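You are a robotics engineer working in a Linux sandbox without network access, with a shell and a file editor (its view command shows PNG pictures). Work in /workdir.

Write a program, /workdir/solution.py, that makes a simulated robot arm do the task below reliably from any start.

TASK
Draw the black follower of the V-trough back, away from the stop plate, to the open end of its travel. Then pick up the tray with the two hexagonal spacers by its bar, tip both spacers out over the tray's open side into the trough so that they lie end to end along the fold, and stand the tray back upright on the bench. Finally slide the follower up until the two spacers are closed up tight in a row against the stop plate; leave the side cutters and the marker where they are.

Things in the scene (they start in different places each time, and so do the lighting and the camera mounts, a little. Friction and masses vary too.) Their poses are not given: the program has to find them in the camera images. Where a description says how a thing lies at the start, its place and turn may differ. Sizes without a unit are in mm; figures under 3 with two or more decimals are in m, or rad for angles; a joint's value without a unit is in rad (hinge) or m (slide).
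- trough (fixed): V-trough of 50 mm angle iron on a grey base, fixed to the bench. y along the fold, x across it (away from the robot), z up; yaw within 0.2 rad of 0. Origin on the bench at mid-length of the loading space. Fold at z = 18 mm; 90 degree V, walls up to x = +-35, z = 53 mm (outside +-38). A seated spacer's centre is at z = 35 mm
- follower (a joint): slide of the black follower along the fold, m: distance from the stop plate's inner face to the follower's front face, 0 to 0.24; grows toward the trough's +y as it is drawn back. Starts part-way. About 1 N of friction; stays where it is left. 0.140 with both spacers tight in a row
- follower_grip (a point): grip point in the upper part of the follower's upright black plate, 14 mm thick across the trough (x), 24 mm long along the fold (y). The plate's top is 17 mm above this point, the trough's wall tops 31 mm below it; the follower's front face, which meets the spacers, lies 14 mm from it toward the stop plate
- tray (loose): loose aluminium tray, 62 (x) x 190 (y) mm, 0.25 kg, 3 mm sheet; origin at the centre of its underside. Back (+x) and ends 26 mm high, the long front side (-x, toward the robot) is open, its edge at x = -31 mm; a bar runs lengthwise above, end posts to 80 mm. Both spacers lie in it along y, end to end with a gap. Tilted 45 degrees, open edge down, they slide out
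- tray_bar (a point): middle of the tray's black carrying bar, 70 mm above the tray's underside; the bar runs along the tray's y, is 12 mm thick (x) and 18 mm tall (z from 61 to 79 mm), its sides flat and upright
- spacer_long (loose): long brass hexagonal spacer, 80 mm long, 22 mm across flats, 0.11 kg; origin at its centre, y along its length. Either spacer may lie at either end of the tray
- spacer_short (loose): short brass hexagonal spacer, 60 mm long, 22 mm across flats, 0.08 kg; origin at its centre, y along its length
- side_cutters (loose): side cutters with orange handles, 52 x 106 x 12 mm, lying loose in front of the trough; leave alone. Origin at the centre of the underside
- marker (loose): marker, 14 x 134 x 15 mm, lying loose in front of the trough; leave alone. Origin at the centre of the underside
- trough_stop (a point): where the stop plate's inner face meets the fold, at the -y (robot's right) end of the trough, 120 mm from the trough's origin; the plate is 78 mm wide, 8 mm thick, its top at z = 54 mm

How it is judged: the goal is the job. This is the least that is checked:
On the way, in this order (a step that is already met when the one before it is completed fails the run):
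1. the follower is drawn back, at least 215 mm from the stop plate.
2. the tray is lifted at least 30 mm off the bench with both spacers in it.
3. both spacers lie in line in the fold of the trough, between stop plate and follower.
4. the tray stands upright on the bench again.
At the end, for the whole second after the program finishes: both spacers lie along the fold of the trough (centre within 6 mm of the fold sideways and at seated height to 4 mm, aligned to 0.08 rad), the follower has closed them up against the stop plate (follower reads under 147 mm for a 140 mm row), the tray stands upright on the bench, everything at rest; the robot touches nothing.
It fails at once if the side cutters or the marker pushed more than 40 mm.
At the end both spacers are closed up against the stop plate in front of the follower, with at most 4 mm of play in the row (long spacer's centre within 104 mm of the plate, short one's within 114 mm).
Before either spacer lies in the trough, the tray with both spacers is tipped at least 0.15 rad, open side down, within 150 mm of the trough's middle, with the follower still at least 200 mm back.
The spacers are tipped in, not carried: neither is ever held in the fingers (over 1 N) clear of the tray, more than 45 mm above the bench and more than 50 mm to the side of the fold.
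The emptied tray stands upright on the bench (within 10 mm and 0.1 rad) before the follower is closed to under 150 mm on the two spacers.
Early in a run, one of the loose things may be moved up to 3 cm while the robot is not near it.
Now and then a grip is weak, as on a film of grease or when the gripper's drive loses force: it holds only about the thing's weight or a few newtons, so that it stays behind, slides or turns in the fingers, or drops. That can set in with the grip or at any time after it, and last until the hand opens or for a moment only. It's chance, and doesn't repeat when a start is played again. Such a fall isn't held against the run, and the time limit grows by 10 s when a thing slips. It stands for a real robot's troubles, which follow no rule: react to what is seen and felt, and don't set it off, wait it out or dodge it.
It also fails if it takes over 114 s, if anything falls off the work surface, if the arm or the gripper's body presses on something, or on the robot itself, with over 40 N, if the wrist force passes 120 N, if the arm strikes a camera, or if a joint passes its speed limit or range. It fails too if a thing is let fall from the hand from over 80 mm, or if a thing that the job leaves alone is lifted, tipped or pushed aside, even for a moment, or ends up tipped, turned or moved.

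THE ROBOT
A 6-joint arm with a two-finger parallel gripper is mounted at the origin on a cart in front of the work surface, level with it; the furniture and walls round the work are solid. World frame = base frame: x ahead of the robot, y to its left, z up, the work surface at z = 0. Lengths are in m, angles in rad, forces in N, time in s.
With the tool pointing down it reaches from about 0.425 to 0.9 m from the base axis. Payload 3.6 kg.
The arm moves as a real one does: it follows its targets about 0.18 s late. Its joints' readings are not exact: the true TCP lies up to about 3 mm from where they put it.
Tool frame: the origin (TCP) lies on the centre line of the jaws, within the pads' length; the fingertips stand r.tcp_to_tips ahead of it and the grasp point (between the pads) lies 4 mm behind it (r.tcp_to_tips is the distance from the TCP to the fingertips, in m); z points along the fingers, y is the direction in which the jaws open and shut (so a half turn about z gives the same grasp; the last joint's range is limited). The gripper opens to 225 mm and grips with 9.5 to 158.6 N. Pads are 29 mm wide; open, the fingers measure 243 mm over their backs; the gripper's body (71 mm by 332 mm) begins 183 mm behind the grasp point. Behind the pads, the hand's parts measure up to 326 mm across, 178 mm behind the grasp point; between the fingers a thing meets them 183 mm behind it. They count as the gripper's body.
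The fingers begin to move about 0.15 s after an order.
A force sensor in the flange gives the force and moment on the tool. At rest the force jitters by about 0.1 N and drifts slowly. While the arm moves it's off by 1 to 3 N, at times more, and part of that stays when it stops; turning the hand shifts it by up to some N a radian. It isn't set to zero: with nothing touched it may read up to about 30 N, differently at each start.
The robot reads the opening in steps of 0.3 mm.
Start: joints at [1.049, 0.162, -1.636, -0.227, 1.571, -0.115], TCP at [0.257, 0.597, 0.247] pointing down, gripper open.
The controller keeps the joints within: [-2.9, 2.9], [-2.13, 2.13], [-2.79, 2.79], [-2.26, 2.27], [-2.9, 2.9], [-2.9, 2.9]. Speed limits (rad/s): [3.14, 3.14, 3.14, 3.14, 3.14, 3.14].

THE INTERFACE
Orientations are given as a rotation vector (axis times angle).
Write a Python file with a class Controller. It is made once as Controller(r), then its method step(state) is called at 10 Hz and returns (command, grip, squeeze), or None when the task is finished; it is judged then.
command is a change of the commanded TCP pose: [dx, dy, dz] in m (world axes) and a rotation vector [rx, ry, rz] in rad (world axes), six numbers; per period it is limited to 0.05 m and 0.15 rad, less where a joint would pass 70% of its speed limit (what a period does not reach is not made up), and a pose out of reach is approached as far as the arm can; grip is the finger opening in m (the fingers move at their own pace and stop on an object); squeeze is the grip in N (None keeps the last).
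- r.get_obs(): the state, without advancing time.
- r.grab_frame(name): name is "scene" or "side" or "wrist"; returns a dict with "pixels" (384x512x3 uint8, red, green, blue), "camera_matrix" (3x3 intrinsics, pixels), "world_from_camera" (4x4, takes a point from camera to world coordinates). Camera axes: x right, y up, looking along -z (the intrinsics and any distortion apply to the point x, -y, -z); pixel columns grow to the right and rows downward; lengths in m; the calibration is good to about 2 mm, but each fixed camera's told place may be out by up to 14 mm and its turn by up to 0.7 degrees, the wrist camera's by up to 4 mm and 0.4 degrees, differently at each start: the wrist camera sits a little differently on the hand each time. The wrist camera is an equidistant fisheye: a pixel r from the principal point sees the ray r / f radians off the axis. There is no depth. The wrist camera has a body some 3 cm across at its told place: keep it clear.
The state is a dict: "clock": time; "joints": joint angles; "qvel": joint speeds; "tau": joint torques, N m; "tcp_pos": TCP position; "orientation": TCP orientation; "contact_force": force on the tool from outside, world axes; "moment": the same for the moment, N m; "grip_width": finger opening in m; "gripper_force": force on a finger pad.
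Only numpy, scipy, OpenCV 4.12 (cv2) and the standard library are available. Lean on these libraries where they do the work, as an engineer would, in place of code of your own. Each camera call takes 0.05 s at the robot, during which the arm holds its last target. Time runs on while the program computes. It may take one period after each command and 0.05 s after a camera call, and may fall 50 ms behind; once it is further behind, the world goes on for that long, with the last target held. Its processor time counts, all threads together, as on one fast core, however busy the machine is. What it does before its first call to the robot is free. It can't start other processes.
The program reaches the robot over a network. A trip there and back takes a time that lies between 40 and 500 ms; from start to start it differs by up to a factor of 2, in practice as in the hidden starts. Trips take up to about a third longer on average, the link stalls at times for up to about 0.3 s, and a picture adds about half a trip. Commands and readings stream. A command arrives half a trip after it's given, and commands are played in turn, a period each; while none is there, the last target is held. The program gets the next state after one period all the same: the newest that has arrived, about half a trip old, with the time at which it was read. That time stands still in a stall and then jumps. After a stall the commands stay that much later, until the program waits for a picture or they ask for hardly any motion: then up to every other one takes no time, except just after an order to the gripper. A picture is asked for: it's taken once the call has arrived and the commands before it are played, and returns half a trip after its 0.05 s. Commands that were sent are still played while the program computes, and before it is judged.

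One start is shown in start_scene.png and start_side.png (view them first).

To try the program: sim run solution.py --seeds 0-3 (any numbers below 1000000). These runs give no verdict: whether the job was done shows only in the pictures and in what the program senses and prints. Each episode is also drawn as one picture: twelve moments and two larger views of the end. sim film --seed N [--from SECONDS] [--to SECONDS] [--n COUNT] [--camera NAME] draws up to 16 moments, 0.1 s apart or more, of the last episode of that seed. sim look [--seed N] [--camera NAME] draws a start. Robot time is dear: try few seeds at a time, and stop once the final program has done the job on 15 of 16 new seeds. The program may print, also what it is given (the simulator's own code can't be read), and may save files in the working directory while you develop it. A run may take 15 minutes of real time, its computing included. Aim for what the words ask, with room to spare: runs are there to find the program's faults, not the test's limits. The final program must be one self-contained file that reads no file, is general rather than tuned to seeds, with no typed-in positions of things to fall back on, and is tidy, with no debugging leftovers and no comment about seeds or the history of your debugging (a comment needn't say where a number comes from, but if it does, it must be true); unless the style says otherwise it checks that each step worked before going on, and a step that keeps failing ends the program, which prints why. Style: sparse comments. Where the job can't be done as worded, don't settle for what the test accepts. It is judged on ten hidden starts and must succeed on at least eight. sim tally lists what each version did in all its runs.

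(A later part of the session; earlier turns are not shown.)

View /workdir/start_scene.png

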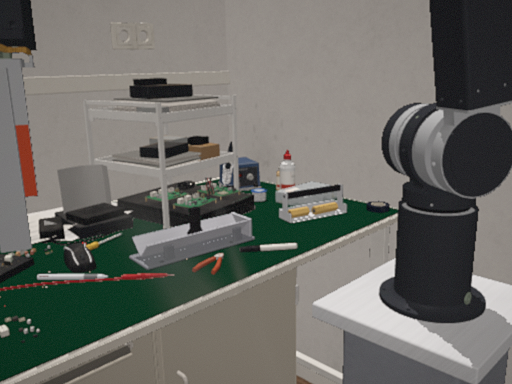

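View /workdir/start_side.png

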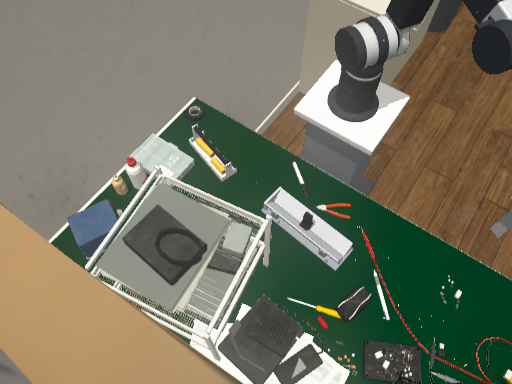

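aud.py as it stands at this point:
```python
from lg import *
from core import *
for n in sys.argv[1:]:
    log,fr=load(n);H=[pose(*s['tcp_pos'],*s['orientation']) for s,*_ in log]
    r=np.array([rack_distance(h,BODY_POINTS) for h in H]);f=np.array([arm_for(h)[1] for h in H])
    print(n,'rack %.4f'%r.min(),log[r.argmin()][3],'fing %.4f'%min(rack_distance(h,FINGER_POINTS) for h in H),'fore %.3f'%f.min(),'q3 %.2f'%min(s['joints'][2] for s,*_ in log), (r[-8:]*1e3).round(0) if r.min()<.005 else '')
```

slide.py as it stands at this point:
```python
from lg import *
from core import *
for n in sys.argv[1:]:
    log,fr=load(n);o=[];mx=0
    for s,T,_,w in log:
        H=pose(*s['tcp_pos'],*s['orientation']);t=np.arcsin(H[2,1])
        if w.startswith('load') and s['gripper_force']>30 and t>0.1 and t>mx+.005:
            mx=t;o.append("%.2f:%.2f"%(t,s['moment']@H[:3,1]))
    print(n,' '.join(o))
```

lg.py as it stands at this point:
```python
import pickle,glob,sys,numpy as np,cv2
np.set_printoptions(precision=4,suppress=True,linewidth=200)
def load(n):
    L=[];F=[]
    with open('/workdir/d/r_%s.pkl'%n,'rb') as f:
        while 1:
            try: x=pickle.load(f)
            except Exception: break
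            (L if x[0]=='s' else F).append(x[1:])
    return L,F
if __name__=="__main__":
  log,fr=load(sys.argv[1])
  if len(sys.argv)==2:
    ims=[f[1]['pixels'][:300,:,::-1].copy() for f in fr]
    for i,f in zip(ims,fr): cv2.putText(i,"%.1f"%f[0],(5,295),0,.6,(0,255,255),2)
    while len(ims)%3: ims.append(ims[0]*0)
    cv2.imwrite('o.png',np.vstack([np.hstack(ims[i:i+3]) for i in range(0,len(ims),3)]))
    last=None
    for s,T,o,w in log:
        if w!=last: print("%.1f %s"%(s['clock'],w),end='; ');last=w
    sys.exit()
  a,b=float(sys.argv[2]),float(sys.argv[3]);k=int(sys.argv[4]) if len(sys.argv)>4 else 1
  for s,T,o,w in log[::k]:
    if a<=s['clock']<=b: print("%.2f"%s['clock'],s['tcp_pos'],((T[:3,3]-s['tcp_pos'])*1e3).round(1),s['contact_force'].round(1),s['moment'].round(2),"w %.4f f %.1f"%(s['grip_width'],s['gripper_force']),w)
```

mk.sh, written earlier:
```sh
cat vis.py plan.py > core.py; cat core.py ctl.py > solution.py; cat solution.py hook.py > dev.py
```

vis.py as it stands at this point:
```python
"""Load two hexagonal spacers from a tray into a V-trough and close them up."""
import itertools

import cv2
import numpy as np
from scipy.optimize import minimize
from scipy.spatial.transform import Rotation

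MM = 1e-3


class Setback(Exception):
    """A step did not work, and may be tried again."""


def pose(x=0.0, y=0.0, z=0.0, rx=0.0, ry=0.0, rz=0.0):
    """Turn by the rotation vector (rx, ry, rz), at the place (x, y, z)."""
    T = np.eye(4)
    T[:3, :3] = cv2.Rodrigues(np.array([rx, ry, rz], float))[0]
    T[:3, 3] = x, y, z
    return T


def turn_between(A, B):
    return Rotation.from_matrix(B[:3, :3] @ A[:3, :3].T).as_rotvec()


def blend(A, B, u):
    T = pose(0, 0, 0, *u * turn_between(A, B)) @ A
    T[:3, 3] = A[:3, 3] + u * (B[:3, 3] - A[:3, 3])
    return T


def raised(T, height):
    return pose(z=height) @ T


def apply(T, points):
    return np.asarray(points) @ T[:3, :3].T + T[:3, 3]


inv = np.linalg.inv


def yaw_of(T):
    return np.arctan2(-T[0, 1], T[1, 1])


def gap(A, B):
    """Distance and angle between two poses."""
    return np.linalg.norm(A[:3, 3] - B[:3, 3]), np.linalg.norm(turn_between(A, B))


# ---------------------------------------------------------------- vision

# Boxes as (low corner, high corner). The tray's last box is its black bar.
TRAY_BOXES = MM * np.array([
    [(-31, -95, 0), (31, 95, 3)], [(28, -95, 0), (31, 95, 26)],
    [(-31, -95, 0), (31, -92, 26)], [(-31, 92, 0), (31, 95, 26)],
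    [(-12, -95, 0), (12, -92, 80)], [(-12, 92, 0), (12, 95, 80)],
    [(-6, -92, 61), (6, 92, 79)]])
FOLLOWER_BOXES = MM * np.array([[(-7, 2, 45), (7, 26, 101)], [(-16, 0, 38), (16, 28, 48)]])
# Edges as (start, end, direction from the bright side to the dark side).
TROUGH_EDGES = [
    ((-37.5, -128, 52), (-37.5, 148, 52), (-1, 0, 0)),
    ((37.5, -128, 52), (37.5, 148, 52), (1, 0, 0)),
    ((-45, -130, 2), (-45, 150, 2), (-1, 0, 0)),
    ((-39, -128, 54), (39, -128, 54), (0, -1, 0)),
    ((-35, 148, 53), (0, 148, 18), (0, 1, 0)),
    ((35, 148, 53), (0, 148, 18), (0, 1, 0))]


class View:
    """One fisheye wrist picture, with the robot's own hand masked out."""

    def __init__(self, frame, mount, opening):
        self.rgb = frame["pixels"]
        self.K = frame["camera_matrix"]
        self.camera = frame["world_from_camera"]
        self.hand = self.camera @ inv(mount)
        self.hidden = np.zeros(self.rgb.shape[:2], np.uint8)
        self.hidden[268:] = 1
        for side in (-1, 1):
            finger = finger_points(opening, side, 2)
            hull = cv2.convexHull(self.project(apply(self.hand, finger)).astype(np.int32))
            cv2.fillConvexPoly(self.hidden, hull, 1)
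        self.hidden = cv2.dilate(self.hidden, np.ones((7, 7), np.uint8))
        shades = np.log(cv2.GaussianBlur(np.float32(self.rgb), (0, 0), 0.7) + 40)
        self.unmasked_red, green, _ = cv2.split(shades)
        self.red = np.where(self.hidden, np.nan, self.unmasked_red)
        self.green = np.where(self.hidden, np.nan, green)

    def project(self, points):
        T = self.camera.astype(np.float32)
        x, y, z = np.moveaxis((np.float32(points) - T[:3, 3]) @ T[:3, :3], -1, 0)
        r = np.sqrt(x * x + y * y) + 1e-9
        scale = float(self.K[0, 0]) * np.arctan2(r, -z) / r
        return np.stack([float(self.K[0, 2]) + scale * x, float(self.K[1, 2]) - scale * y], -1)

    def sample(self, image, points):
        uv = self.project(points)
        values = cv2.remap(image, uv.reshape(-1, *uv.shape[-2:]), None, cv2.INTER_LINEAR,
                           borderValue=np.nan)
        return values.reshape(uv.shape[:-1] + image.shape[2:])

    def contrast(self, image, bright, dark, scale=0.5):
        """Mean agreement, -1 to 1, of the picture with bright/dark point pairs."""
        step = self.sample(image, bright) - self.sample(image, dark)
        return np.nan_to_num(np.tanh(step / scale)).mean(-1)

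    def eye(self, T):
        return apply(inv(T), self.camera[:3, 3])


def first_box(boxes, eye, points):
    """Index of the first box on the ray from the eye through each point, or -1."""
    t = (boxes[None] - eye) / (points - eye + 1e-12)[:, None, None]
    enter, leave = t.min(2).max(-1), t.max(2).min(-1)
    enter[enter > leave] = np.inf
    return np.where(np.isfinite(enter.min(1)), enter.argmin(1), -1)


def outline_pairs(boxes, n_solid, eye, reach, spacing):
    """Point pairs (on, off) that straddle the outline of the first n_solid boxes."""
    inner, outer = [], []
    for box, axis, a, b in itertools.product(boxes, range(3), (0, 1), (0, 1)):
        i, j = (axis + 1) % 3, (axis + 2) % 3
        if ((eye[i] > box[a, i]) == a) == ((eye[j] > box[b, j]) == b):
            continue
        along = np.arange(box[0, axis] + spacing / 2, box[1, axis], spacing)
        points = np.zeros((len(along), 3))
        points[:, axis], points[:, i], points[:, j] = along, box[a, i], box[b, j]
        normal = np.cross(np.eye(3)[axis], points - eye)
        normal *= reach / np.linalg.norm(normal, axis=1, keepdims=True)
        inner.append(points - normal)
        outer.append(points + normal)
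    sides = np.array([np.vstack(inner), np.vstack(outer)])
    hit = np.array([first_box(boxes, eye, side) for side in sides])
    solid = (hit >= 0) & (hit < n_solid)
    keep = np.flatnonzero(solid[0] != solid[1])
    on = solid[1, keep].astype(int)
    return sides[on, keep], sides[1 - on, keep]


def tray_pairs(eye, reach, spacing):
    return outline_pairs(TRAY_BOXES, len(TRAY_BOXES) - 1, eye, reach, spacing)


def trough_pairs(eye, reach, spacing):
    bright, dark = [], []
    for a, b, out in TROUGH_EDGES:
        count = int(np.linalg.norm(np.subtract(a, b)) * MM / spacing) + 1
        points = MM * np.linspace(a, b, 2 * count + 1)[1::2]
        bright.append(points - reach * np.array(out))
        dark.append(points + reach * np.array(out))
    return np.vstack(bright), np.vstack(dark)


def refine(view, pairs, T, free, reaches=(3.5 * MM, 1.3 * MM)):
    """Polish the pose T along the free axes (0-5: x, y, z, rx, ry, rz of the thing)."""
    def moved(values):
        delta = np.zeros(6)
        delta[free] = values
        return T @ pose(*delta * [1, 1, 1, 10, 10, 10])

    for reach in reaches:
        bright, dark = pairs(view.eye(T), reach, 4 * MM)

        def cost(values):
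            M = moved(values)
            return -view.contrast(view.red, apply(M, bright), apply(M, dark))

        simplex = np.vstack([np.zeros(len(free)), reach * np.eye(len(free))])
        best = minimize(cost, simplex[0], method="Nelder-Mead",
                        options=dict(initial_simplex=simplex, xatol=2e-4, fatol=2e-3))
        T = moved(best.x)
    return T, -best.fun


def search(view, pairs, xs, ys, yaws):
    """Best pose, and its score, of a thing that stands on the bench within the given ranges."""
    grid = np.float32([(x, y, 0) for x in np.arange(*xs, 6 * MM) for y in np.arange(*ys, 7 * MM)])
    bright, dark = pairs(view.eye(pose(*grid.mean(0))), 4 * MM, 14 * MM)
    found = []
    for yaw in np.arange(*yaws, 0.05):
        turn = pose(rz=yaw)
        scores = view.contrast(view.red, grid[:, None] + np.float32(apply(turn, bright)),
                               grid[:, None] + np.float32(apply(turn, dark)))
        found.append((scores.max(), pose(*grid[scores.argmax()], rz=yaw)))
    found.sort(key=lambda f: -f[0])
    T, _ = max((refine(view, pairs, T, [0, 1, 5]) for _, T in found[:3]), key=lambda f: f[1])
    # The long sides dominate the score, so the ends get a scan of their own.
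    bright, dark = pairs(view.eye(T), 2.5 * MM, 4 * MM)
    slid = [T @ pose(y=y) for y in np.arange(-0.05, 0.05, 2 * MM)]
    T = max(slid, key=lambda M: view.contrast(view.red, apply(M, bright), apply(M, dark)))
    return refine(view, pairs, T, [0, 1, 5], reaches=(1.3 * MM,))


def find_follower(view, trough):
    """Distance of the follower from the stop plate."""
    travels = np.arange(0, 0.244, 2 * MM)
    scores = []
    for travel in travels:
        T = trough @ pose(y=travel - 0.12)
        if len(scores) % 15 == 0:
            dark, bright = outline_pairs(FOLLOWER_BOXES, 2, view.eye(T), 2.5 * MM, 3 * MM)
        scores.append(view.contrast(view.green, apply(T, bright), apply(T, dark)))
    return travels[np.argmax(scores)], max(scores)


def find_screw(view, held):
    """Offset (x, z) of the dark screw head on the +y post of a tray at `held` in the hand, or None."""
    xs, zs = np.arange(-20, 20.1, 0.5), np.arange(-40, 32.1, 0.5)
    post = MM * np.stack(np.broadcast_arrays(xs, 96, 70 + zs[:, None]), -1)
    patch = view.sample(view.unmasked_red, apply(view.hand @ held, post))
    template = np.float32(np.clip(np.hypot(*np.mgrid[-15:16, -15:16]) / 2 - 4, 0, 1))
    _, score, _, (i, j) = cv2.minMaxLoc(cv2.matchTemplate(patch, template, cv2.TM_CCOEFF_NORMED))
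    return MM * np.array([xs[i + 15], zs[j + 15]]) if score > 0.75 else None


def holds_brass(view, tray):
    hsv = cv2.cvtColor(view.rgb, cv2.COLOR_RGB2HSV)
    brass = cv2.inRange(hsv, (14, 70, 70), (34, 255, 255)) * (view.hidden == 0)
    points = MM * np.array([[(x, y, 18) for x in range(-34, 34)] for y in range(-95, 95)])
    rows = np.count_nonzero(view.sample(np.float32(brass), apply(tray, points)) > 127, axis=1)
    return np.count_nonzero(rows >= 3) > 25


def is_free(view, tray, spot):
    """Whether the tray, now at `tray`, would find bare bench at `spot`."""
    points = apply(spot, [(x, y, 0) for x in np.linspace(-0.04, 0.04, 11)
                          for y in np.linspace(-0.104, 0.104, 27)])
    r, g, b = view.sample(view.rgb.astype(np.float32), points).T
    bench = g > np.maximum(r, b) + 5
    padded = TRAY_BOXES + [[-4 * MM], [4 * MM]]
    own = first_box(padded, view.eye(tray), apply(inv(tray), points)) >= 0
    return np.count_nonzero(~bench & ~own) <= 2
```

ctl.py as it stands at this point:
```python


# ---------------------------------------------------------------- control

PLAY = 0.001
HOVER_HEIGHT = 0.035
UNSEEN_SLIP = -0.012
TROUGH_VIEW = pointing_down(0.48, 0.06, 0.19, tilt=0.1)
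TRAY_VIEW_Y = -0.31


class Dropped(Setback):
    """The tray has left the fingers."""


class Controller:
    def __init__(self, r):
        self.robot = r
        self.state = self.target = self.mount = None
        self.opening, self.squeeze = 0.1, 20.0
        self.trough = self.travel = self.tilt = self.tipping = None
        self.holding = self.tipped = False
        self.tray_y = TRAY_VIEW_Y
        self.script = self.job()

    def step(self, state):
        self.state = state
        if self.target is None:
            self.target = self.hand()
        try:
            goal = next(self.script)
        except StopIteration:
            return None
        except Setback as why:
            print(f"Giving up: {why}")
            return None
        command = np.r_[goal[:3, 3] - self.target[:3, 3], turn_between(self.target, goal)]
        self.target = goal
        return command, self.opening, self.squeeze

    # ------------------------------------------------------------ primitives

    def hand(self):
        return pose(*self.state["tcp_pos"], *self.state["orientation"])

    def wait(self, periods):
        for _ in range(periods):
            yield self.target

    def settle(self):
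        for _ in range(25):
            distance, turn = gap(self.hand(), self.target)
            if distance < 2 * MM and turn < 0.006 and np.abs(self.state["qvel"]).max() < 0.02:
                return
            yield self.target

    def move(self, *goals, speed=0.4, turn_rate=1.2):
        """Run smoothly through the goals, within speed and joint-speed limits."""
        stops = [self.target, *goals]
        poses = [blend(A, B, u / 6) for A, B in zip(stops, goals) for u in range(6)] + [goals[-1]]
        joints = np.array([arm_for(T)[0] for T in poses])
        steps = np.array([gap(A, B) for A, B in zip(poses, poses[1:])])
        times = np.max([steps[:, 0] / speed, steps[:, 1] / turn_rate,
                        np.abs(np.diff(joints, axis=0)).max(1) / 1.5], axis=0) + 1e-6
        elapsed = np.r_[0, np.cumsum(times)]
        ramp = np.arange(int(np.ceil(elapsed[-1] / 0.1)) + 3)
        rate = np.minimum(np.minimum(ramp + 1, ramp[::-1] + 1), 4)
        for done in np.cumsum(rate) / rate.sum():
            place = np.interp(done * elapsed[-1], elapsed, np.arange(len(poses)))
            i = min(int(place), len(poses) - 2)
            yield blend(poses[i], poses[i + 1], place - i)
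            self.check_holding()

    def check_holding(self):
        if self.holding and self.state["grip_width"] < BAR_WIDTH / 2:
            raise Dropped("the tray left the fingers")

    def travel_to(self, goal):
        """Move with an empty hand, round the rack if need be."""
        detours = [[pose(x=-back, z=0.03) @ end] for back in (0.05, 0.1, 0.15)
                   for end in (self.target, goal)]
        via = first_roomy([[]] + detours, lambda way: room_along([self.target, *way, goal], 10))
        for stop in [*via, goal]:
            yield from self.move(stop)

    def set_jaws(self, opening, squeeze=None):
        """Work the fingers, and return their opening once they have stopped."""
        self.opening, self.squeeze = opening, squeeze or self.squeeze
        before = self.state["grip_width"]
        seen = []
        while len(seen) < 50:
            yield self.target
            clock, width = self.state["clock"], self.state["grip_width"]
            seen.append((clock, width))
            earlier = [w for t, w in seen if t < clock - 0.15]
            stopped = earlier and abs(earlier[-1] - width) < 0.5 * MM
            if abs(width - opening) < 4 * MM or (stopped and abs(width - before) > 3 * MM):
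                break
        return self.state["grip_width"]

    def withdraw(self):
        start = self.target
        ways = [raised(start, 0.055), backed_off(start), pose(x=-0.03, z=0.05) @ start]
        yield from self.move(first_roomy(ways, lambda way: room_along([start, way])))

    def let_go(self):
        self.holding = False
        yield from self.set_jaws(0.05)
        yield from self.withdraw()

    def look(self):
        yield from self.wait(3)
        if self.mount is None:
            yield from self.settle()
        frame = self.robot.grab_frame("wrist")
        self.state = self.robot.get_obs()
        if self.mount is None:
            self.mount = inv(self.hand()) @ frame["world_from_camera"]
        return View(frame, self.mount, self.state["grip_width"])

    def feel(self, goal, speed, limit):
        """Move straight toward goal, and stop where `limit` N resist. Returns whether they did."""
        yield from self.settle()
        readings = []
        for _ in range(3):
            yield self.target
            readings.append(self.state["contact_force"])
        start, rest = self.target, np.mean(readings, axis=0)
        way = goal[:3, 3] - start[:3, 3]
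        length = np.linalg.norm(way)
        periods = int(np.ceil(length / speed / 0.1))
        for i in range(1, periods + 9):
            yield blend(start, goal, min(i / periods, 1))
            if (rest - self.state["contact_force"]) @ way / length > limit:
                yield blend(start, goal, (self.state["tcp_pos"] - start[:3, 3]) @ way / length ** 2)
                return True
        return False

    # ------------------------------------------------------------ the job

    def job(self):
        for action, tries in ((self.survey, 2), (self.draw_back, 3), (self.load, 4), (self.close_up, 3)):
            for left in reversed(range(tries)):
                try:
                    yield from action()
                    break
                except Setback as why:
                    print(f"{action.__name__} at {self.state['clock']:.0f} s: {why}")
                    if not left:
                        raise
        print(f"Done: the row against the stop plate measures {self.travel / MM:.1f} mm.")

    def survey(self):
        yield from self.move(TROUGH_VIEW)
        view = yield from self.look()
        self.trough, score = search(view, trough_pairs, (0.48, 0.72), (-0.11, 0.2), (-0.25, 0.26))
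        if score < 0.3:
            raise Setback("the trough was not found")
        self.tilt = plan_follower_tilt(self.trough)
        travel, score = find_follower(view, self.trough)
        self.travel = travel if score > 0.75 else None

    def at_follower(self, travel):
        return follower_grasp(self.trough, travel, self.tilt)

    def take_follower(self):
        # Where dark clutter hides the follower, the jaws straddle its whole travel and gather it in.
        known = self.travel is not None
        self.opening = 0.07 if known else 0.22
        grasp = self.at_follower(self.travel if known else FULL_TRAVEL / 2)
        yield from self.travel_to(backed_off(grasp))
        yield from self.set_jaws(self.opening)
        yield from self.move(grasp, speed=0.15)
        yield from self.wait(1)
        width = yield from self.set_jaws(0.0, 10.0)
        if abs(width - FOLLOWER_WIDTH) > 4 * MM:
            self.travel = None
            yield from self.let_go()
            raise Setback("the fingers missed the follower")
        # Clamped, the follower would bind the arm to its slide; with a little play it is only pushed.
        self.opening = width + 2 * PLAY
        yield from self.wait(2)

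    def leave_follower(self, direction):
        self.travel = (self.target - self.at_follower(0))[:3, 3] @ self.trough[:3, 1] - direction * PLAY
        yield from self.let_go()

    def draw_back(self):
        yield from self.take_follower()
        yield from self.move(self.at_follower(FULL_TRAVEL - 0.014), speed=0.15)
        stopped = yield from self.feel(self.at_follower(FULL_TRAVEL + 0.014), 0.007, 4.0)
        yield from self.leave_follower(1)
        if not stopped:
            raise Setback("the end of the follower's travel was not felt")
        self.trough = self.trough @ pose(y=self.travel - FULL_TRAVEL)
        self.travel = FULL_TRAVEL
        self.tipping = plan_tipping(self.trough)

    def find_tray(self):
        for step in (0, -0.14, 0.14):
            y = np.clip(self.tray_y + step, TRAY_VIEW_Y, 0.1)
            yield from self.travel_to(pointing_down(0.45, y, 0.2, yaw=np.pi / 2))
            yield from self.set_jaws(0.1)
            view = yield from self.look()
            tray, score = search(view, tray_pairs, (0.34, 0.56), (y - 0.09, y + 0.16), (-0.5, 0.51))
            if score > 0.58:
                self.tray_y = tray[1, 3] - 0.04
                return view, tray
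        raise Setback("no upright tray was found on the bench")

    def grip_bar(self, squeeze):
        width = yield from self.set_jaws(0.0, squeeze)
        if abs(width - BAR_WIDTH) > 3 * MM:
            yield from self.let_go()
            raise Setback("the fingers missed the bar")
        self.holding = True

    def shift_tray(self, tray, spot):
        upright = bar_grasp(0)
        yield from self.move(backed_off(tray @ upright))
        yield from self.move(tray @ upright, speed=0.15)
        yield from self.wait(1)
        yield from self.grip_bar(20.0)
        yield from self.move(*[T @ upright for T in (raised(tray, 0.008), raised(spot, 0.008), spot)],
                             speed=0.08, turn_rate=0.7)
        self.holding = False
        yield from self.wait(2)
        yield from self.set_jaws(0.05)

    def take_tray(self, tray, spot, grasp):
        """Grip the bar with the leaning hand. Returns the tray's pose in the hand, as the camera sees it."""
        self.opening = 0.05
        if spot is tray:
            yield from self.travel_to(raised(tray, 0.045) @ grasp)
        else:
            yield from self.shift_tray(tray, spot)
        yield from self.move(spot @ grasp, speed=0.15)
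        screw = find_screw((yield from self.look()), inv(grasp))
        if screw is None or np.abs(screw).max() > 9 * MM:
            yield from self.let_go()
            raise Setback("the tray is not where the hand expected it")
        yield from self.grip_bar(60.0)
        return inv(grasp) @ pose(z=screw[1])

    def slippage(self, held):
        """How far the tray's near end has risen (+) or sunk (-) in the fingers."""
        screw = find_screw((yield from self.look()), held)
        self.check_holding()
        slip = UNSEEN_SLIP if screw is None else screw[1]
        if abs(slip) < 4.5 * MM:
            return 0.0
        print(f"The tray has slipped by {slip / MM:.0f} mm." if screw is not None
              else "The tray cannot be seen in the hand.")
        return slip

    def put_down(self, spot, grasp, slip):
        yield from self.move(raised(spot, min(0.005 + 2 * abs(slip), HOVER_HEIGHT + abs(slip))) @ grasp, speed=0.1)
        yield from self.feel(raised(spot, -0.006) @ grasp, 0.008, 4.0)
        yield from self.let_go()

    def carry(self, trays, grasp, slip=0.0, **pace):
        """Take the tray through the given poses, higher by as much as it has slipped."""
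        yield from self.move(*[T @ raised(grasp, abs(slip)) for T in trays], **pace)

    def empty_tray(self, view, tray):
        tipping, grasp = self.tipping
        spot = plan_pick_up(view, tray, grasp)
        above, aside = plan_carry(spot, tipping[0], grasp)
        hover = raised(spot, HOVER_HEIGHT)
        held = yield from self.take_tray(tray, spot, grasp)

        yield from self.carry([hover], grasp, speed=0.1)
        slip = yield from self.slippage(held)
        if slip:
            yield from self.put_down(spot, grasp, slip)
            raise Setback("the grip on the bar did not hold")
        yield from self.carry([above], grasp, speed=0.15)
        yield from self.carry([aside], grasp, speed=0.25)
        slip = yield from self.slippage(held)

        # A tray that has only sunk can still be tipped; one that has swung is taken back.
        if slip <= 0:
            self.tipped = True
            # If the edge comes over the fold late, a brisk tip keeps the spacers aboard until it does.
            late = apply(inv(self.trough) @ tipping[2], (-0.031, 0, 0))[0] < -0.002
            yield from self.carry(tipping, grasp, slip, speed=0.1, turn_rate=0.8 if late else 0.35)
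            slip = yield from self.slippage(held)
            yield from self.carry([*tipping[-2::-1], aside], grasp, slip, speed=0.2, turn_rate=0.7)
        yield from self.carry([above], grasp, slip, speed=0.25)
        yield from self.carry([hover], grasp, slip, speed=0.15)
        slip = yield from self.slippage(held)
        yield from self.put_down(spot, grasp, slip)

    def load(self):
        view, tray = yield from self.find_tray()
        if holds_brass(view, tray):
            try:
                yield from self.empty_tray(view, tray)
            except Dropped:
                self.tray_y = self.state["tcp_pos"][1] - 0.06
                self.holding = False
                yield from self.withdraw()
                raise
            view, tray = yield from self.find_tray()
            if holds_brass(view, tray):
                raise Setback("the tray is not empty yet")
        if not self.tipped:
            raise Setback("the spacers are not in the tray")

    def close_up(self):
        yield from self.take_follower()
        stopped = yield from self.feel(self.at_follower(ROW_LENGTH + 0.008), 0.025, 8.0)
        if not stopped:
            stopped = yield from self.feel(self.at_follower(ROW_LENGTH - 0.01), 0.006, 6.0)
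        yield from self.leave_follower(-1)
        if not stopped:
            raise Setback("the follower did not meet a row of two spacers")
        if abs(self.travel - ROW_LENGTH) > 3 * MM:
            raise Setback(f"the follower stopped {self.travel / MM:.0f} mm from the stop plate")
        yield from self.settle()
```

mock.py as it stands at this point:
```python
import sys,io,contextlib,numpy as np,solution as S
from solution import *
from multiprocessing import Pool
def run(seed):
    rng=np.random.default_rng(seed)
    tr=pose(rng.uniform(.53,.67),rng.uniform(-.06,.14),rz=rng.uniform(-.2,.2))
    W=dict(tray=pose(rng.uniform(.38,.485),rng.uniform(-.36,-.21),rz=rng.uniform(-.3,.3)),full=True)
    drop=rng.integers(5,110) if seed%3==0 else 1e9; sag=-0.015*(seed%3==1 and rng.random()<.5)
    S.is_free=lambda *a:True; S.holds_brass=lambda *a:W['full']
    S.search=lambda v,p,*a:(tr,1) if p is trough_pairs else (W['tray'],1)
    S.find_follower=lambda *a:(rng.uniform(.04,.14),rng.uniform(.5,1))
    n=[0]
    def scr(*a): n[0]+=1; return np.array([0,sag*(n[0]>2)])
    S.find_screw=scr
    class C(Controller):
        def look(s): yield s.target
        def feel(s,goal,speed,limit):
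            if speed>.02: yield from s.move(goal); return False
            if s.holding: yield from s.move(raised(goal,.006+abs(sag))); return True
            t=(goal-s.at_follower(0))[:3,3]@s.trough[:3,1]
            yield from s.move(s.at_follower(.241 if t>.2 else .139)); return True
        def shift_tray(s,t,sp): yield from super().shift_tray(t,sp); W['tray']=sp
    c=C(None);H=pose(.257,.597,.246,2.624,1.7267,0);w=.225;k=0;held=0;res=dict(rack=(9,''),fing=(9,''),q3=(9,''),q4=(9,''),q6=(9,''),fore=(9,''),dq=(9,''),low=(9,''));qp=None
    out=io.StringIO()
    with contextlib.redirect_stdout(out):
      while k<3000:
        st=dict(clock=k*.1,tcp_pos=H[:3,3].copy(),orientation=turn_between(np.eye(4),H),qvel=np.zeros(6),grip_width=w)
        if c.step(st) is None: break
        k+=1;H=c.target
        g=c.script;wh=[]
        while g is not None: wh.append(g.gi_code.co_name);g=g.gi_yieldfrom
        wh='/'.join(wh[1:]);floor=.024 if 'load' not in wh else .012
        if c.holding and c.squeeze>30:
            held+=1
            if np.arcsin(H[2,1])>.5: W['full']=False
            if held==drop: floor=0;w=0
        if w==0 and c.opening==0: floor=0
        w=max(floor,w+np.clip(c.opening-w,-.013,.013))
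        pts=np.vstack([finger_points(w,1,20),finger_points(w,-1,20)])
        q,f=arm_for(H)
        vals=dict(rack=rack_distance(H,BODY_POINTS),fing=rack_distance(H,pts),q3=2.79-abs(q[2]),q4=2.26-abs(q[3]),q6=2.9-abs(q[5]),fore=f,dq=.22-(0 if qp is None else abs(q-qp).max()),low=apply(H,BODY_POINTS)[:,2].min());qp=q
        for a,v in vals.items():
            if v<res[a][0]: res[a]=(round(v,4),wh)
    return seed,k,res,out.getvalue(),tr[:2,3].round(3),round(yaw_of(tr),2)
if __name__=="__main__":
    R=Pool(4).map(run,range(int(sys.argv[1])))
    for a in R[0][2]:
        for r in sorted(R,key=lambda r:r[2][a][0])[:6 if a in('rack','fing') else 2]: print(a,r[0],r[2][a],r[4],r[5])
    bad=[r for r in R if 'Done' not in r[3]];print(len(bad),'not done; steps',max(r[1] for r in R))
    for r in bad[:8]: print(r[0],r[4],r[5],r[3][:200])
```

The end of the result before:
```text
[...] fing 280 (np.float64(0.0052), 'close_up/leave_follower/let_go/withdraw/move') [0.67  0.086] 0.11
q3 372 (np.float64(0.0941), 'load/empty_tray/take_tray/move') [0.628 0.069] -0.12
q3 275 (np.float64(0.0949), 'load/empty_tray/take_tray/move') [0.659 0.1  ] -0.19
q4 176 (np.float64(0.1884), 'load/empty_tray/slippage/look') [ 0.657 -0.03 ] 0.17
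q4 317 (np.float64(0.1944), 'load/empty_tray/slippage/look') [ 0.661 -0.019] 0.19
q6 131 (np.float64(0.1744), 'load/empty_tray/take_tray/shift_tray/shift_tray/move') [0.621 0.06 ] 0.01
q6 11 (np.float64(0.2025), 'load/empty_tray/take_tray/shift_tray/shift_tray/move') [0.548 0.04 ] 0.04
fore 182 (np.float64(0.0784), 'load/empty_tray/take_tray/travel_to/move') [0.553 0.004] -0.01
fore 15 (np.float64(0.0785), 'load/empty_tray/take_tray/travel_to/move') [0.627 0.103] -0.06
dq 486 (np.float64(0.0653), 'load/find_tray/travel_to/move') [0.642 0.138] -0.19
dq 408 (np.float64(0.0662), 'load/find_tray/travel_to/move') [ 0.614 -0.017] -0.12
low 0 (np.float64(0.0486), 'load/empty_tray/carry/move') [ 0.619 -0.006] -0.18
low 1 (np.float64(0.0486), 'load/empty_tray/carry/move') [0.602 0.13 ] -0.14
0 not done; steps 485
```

```bash
cd /workdir; python3 - <<'E'
s=open('vis.py').read().replace("if score > 0.75 else None","if score > 0.85 else None");open('vis.py','w').write(s)
c=open('ctl.py').read()
a=c.index("    def withdraw(");b=c.index("    def look(")
c=c[:a]+'''    def let_go(self, away=None):
        """Open the jaws and withdraw, straight up unless told otherwise."""
        self.holding = False
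        yield from self.set_jaws(0.05)
        yield from self.move(raised(self.target, 0.055) if away is None else away)

'''+c[b:]
c=c.replace('''            self.travel = None
            yield from self.let_go()''','''            self.travel = None
            yield from self.let_go(backed_off(grasp))''').replace('''direction * PLAY
        yield from self.let_go()''','''direction * PLAY
        yield from self.let_go(backed_off(self.target))''')
c=c.replace('''                self.tray_y = self.state["tcp_pos"][1] - 0.06
                self.holding = False
                yield from self.withdraw()
''','''                self.holding, self.tray_y = False, self.state["tcp_pos"][1] - 0.06
                ways = [pose(x=-back, z=0.055) @ self.target for back in (0, 0.03)]
                yield from self.move(max(ways, key=room))
''')
c=c.replace('''        if slip:
            yield from self.put_down''','''        if slip or self.state["gripper_force"] < self.squeeze / 2:
            yield from self.put_down''')
open('ctl.py','w').write(c)
E
sh mk.sh; export OMP_NUM_THREADS=1; python3 mock.py 600 | grep -e rack -e fing -e done; sim run dev.py --seeds 25-32 | grep -v drawn
```

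```text
seed 25: ran (52.56 s, 1.43 s of it while the program computed)
  peaks (forces smoothed over 0.04 s; joint_speed as a share of its limit): {'wrist_N': 17.28, 'joint_speed': 0.47}
  printed:
    log 7087
    trough [ 0.58  -0.052] -0.04 tilt 0.2 skew 0.04 off 0.030 [-12, 12, 12, 12, 12, 12]
    Done: the row against the stop plate measures 140.0 mm.
seed 26: ran (58.1 s, 1.35 s of it while the program computed)
  peaks (forces smoothed over 0.04 s; joint_speed as a share of its limit): {'wrist_N': 17.82, 'joint_speed': 0.45}
  printed:
    log 9940
    trough [ 0.561 -0.027] 0.09 tilt 0.2 skew -0.00 off 0.000 [12, 12, 12, 12, 12, 12]
    Done: the row against the stop plate measures 140.0 mm.
seed 27: ran (62.57 s, 1.91 s of it while the program computed)
  peaks (forces smoothed over 0.04 s; joint_speed as a share of its limit): {'wrist_N': 15.27, 'joint_speed': 0.46}
  printed:
    log 5624
    trough [ 0.643 -0.006] -0.06 tilt 0.2 skew 0.04 off 0.000 [-12, 0, 12, 12, 12, 12]
    Done: the row against the stop plate measures 140.0 mm.
seed 28: ran (61.63 s, 1.62 s of it while the program computed)
  peaks (forces smoothed over 0.04 s; joint_speed as a share of its limit): {'wrist_N': 28.04, 'joint_speed': 0.48}
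  printed:
    log 8615
    trough [0.572 0.122] -0.18 tilt 0.2 skew -0.00 off 0.000 [12, 12, 12, 12, 12, 12]
    The tray has slipped by -6 mm.
    The tray has slipped by -6 mm.
    The tray has slipped by -6 mm.
    Done: the row against the stop plate measures 139.7 mm.
seed 29: ran (57.55 s, 1.95 s of it while the program computed)
  peaks (forces smoothed over 0.04 s; joint_speed as a share of its limit): {'wrist_N': 23.16, 'joint_speed': 0.48}
  printed:
    log 5054
    trough [0.575 0.101] -0.08 tilt 0.2 skew 0.00 off 0.000 [12, 12, 12, 12, 12, 12]
    Done: the row against the stop plate measures 139.8 mm.
seed 30: ran (58.73 s, 1.43 s of it while the program computed)
  peaks (forces smoothed over 0.04 s; joint_speed as a share of its limit): {'wrist_N': 16.25, 'joint_speed': 0.47}
  printed:
    log 6591
    trough [0.617 0.086] 0.05 tilt 0.2 skew 0.00 off 0.000 [12, 12, 12, 12, 12, 12]
    Done: the row against the stop plate measures 140.1 mm.
seed 31: ran (63.21 s, 2.12 s of it while the program computed)
  peaks (forces smoothed over 0.04 s; joint_speed as a share of its limit): {'wrist_N': 15.5, 'joint_speed': 0.46}
  printed:
    log 7963
    trough [0.622 0.017] -0.01 tilt 0.2 skew -0.00 off 0.000 [9, 12, 12, 12, 12, 12]
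    Done: the row against the stop plate measures 140.0 mm.
seed 32: ran (69.53 s, 1.52 s of it while the program computed)
  peaks (forces smoothed over 0.04 s; joint_speed as a share of its limit): {'wrist_N': 21.91, 'joint_speed': 0.47}
  printed:
    log 7806
    trough [0.612 0.076] -0.07 tilt 0.2 skew -0.00 off 0.000 [12, 12, 12, 12, 12, 12]
    load at 26 s: the tray left the fingers
    Done: the row against the stop plate measures 139.8 mm.
8 run
multiprocessing.pool.RemoteTraceback: 
"""
Traceback (most recent call last):
  File "/workdir/mock.py", line 28, in run
    if c.step(st) is None: break
       ~~~~~~^^^^
  File "/workdir/solution.py", line 466, in step
    goal = next(self.script)
  File "/workdir/solution.py", line 576, in job
    yield from action()
  File "/workdir/solution.py", line 729, in load
    yield from self.empty_tray(view, tray)
  File "/workdir/solution.py", line 705, in empty_tray
    if slip or self.state["gripper_force"] < self.squeeze / 2:
               ~~~~~~~~~~^^^^^^^^^^^^^^^^^
KeyError: 'gripper_force'
"""

The above exception was the direct cause of the following exception:

Traceback (most recent call last):
  File "/workdir/mock.py", line 46, in <module>
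    R=Pool(4).map(run,range(int(sys.argv[1])))
KeyError: 'gripper_force'
```

```bash
cd /workdir; sed -i 's/grip_width=w)/grip_width=w,gripper_force=60)/' mock.py; OMP_NUM_THREADS=1 python3 mock.py 600 | grep -e rack -e fing -e done; python3 aud.py 7087 9940 5624 8615 5054 6591 7963 7806; python3 slide.py 5624 7087 | cut -c1-330; cat > ends.py <<'E'
import cv2,glob,sys,re,numpy as np
o=[]
for s in sys.argv[1:]:
    f=max(glob.glob('pics/film_*_%s.png'%s),key=lambda f:int(re.findall(r'\d+',f)[0]));im=cv2.imread(f)
    a=cv2.resize(im[90:190,30:240],None,fx=1.5,fy=1.5);b=cv2.resize(im[540:640,930:1140],None,fx=1.5,fy=1.5)
    t=np.hstack([np.vstack([a,b]),im[675:975,120:520],im[790:1090,740:1040]]);t=np.clip(t*1.5,0,255).astype(np.uint8)
    cv2.putText(t,s,(3,20),0,.7,(0,255,255),2);o.append(t)
if len(o)%2:o.append(o[0]*0)
cv2.imwrite('o.png',np.vstack([np.hstack(o[i:i+2]) for i in range(0,len(o),2)]))
E
python3 ends.py 25 26 27 28 29 30 31 32
```

View /workdir/o.png

```text
rack 518 (np.float64(0.0089), 'load/empty_tray/carry/move') [0.56  0.125] -0.02
rack 493 (np.float64(0.0091), 'load/empty_tray/carry/move') [0.651 0.091] 0.08
rack 475 (np.float64(0.0092), 'load/empty_tray/carry/move') [0.538 0.074] -0.16
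rack 448 (np.float64(0.0094), 'load/empty_tray/carry/move') [ 0.535 -0.038] -0.03
rack 430 (np.float64(0.01), 'load/empty_tray/carry/move') [0.635 0.083] 0.19
rack 82 (np.float64(0.0105), 'load/empty_tray/carry/move') [0.67  0.111] -0.11
fing 505 (np.float64(0.0031), 'load/empty_tray/carry/move') [0.649 0.081] -0.19
fing 439 (np.float64(0.0038), 'load/empty_tray/carry/move') [0.666 0.051] 0.17
fing 481 (np.float64(0.0044), 'load/empty_tray/carry/move') [0.651 0.074] -0.09
fing 201 (np.float64(0.0065), 'load/empty_tray/carry/move') [0.669 0.047] -0.0
fing 106 (np.float64(0.0067), 'draw_back/take_follower/move') [ 0.668 -0.052] -0.15
fing 350 (np.float64(0.007), 'load/empty_tray/carry/move') [0.656 0.029] 0.01
0 not done; steps 485
7087 rack 0.0115 load/empty_tray/carry/move fing 0.0579 fore 0.081 q3 -2.48 
9940 rack 0.0240 load/empty_tray/carry/move fing 0.0766 fore 0.080 q3 -2.61 
5624 rack 0.0127 load/empty_tray/carry/move fing 0.0048 fore 0.080 q3 -2.57 
8615 rack 0.0371 load/empty_tray/carry/move fing 0.0700 fore 0.080 q3 -2.63 
5054 rack 0.0127 load/empty_tray/carry/move fing 0.0623 fore 0.082 q3 -2.50 
6591 rack 0.0492 draw_back/move fing 0.0200 fore 0.081 q3 -2.62 
7963 rack 0.0167 load/empty_tray/carry/move fing 0.0107 fore 0.081 q3 -2.41 
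7806 rack 0.0159 load/empty_tray/carry/move fing 0.0233 fore 0.081 q3 -2.44 
5624 0.11:4.73 0.14:4.23 0.17:4.44 0.20:4.38 0.24:4.35 0.27:4.29 0.31:3.62 0.34:3.66 0.37:3.64 0.41:3.58 0.42:3.51 0.51:3.37 0.55:3.24 0.56:3.08 0.59:3.17 0.63:3.07 0.65:3.01 0.69:2.91 0.73:2.82 0.75:2.73 0.79:2.63
7087 0.12:4.89 0.15:4.61 0.19:4.81 0.22:4.54 0.26:4.62 0.29:4.59 0.31:4.56 0.35:3.82 0.39:3.85 0.42:3.83 0.46:3.76 0.50:3.58 0.54:3.54 0.57:3.48 0.61:3.41 0.64:3.34 0.67:3.29 0.71:3.17 0.74:3.08 0.76:3.07 0.78:2.96 0.79:2.96
```

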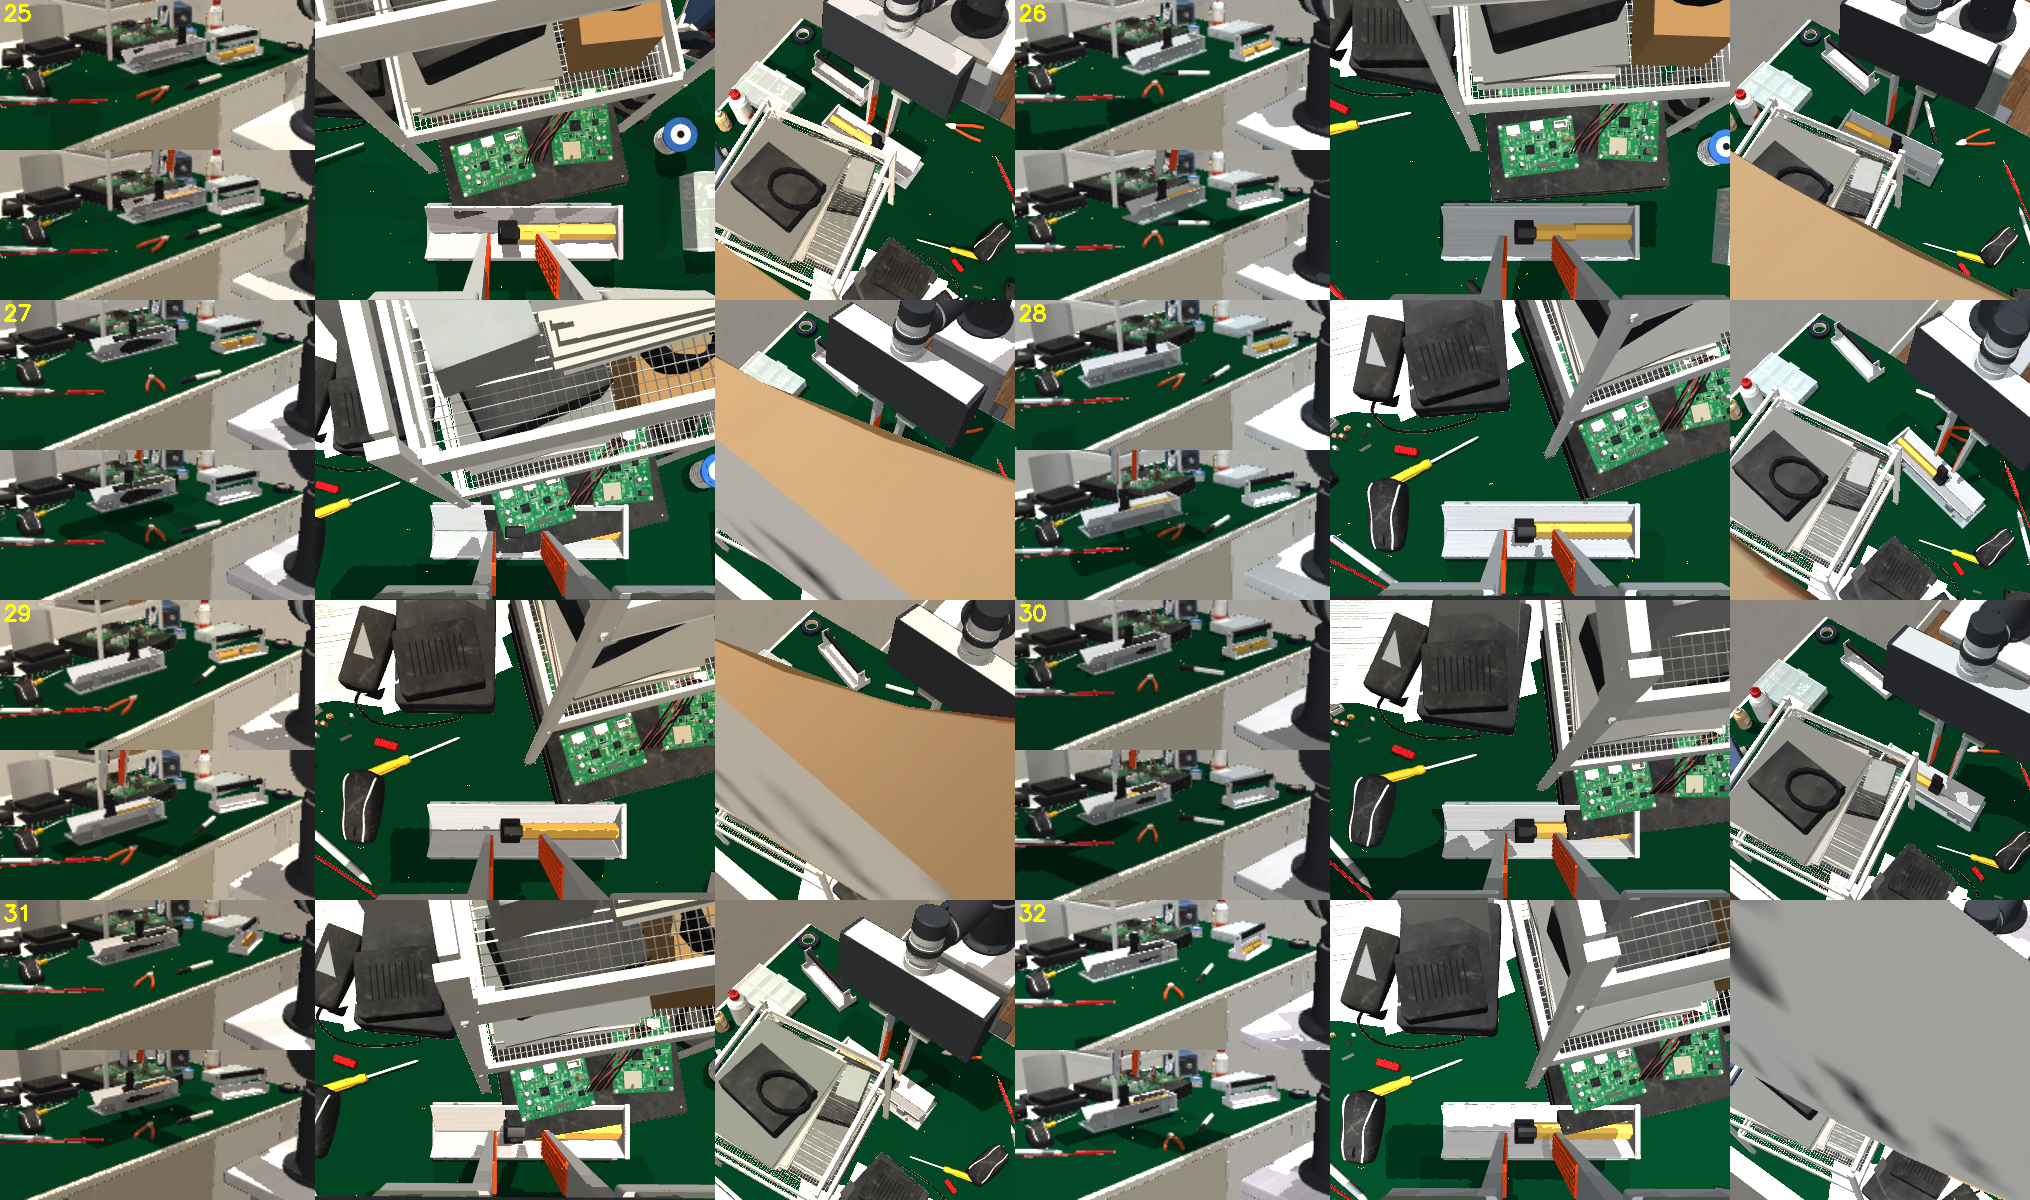

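```bash
cd /workdir; sim film --seed 32 --from 0 --to 30 --n 16 --camera scene; (cat dev.py; cat <<'E'
_pt=plan_tipping
def plan_tipping(tr):
    V={(.566,.028):pose(.67,.02,rz=-.2),(.618,.012):pose(.635,-.06,rz=-.2),(.575,.101):pose(.67,.04,rz=-.1)}
    v=V[min(V,key=lambda k:abs(k[0]-tr[0,3])+abs(k[1]-tr[1,3]))]
    t,g=_pt(v);return [tr@inv(v)@T for T in t],g
E
) > dev2.py; sim run dev2.py --seeds 2,23,29 | grep -v drawn
```

```text
picture: /workdir/pics/part_1_32.png
seed 2: ran (80.96 s, 1.67 s of it while the program computed)
  peaks (forces smoothed over 0.04 s; joint_speed as a share of its limit): {'wrist_N': 22.42, 'joint_speed': 0.47}
  printed:
    log 1145
    trough [0.566 0.028] -0.15 tilt 0.2 skew 0.12 off 0.000 [-42, -33, -21, -6, 9, 12]
    close_up at 59 s: the follower did not meet a row of two spacers
    close_up at 69 s: the follower did not meet a row of two spacers
    close_up at 79 s: the follower did not meet a row of two spacers
    Giving up: the follower did not meet a row of two spacers
seed 23: ran (64.37 s, 1.2 s of it while the program computed)
  peaks (forces smoothed over 0.04 s; joint_speed as a share of its limit): {'wrist_N': 24.69, 'joint_speed': 0.46}
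  printed:
    log 6804
    trough [0.618 0.012] -0.15 tilt 0.2 skew 0.20 off 0.030 [-50, -26, 0, 12, 12, 12]
    Done: the row against the stop plate measures 140.1 mm.
seed 29: ran (55.44 s, 1.26 s of it while the program computed)
  peaks (forces smoothed over 0.04 s; joint_speed as a share of its limit): {'wrist_N': 22.97, 'joint_speed': 0.48}
  printed:
    log 5054
    trough [0.575 0.101] -0.08 tilt 0.2 skew 0.12 off 0.000 [-33, -24, -15, -3, 9, 12]
    Done: the row against the stop plate measures 140.0 mm.
3 run
```

View /workdir/pics/part_1_32.png

```bash
cd /workdir; python3 slide.py 1145 5054 6804| cut -c1-200; python3 lg.py 1145 | tr ';' '\n' | grep -n empty_tray/carry | head; sim film --seed 2 --from 30.2 --to 31.7 --n 16 --camera wrist
```

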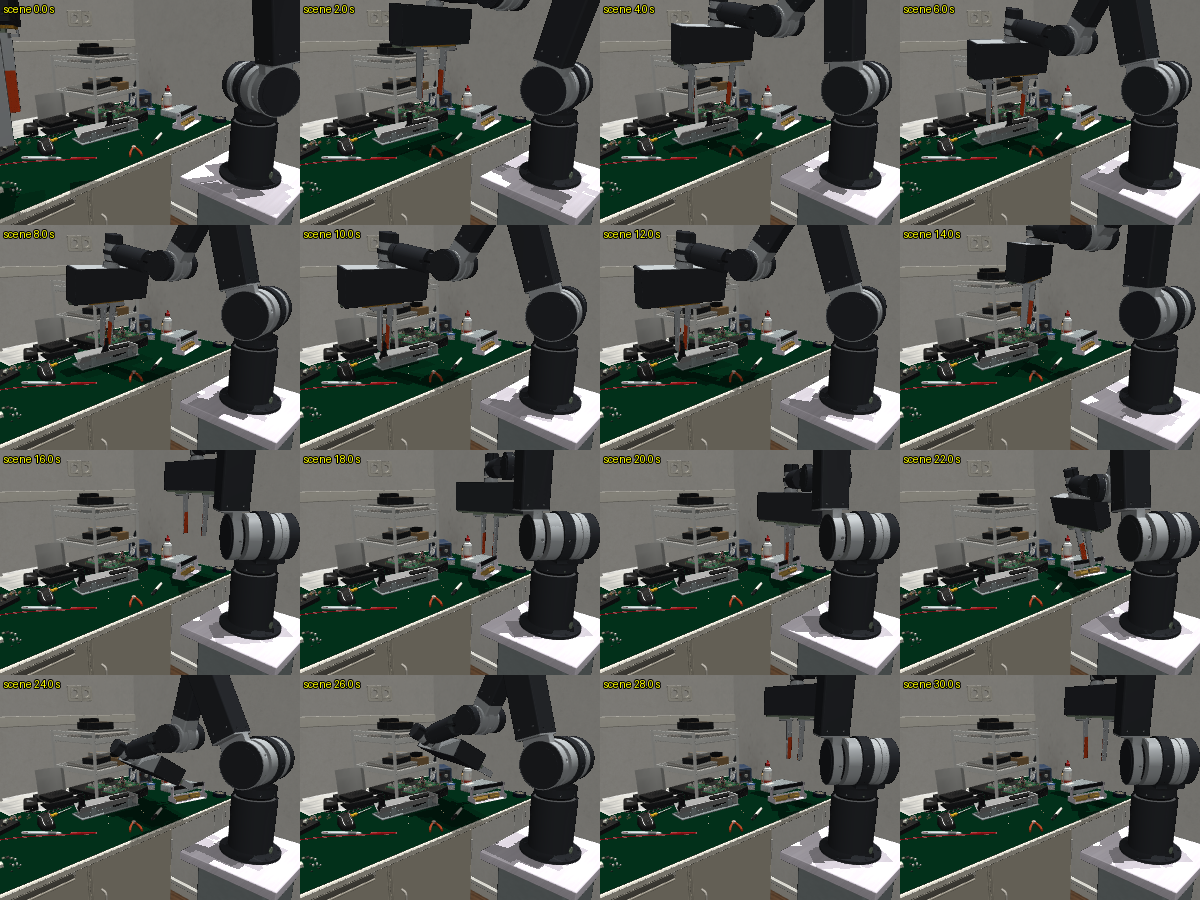

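```text
1145 0.12:4.18 0.20:4.34 0.28:4.18 0.34:4.07 0.42:3.52 0.51:3.26 0.58:3.24 0.66:3.03 0.70:2.89 0.79:2.68
5054 0.15:4.53 0.20:4.51 0.28:4.31 0.36:4.18 0.43:3.51 0.51:3.51 0.59:3.37 0.66:3.17 0.72:3.01 0.76:2.93 0.79:2.88
6804 0.12:4.83 0.15:4.59 0.18:4.64 0.22:4.59 0.25:4.60 0.29:4.56 0.33:4.53 0.36:3.82 0.39:3.81 0.42:3.78 0.46:3.74 0.49:3.66 0.52:3.60 0.56:3.51 0.59:3.42 0.62:3.37 0.66:3.30 0.70:3.20 0.73:3.13 0.75:
27: 24.6 load/empty_tray/carry/move
29: 25.6 load/empty_tray/carry/move
31: 28.6 load/empty_tray/carry/move
33: 31.1 load/empty_tray/carry/move
picture: /workdir/pics/part_2_2.png
```

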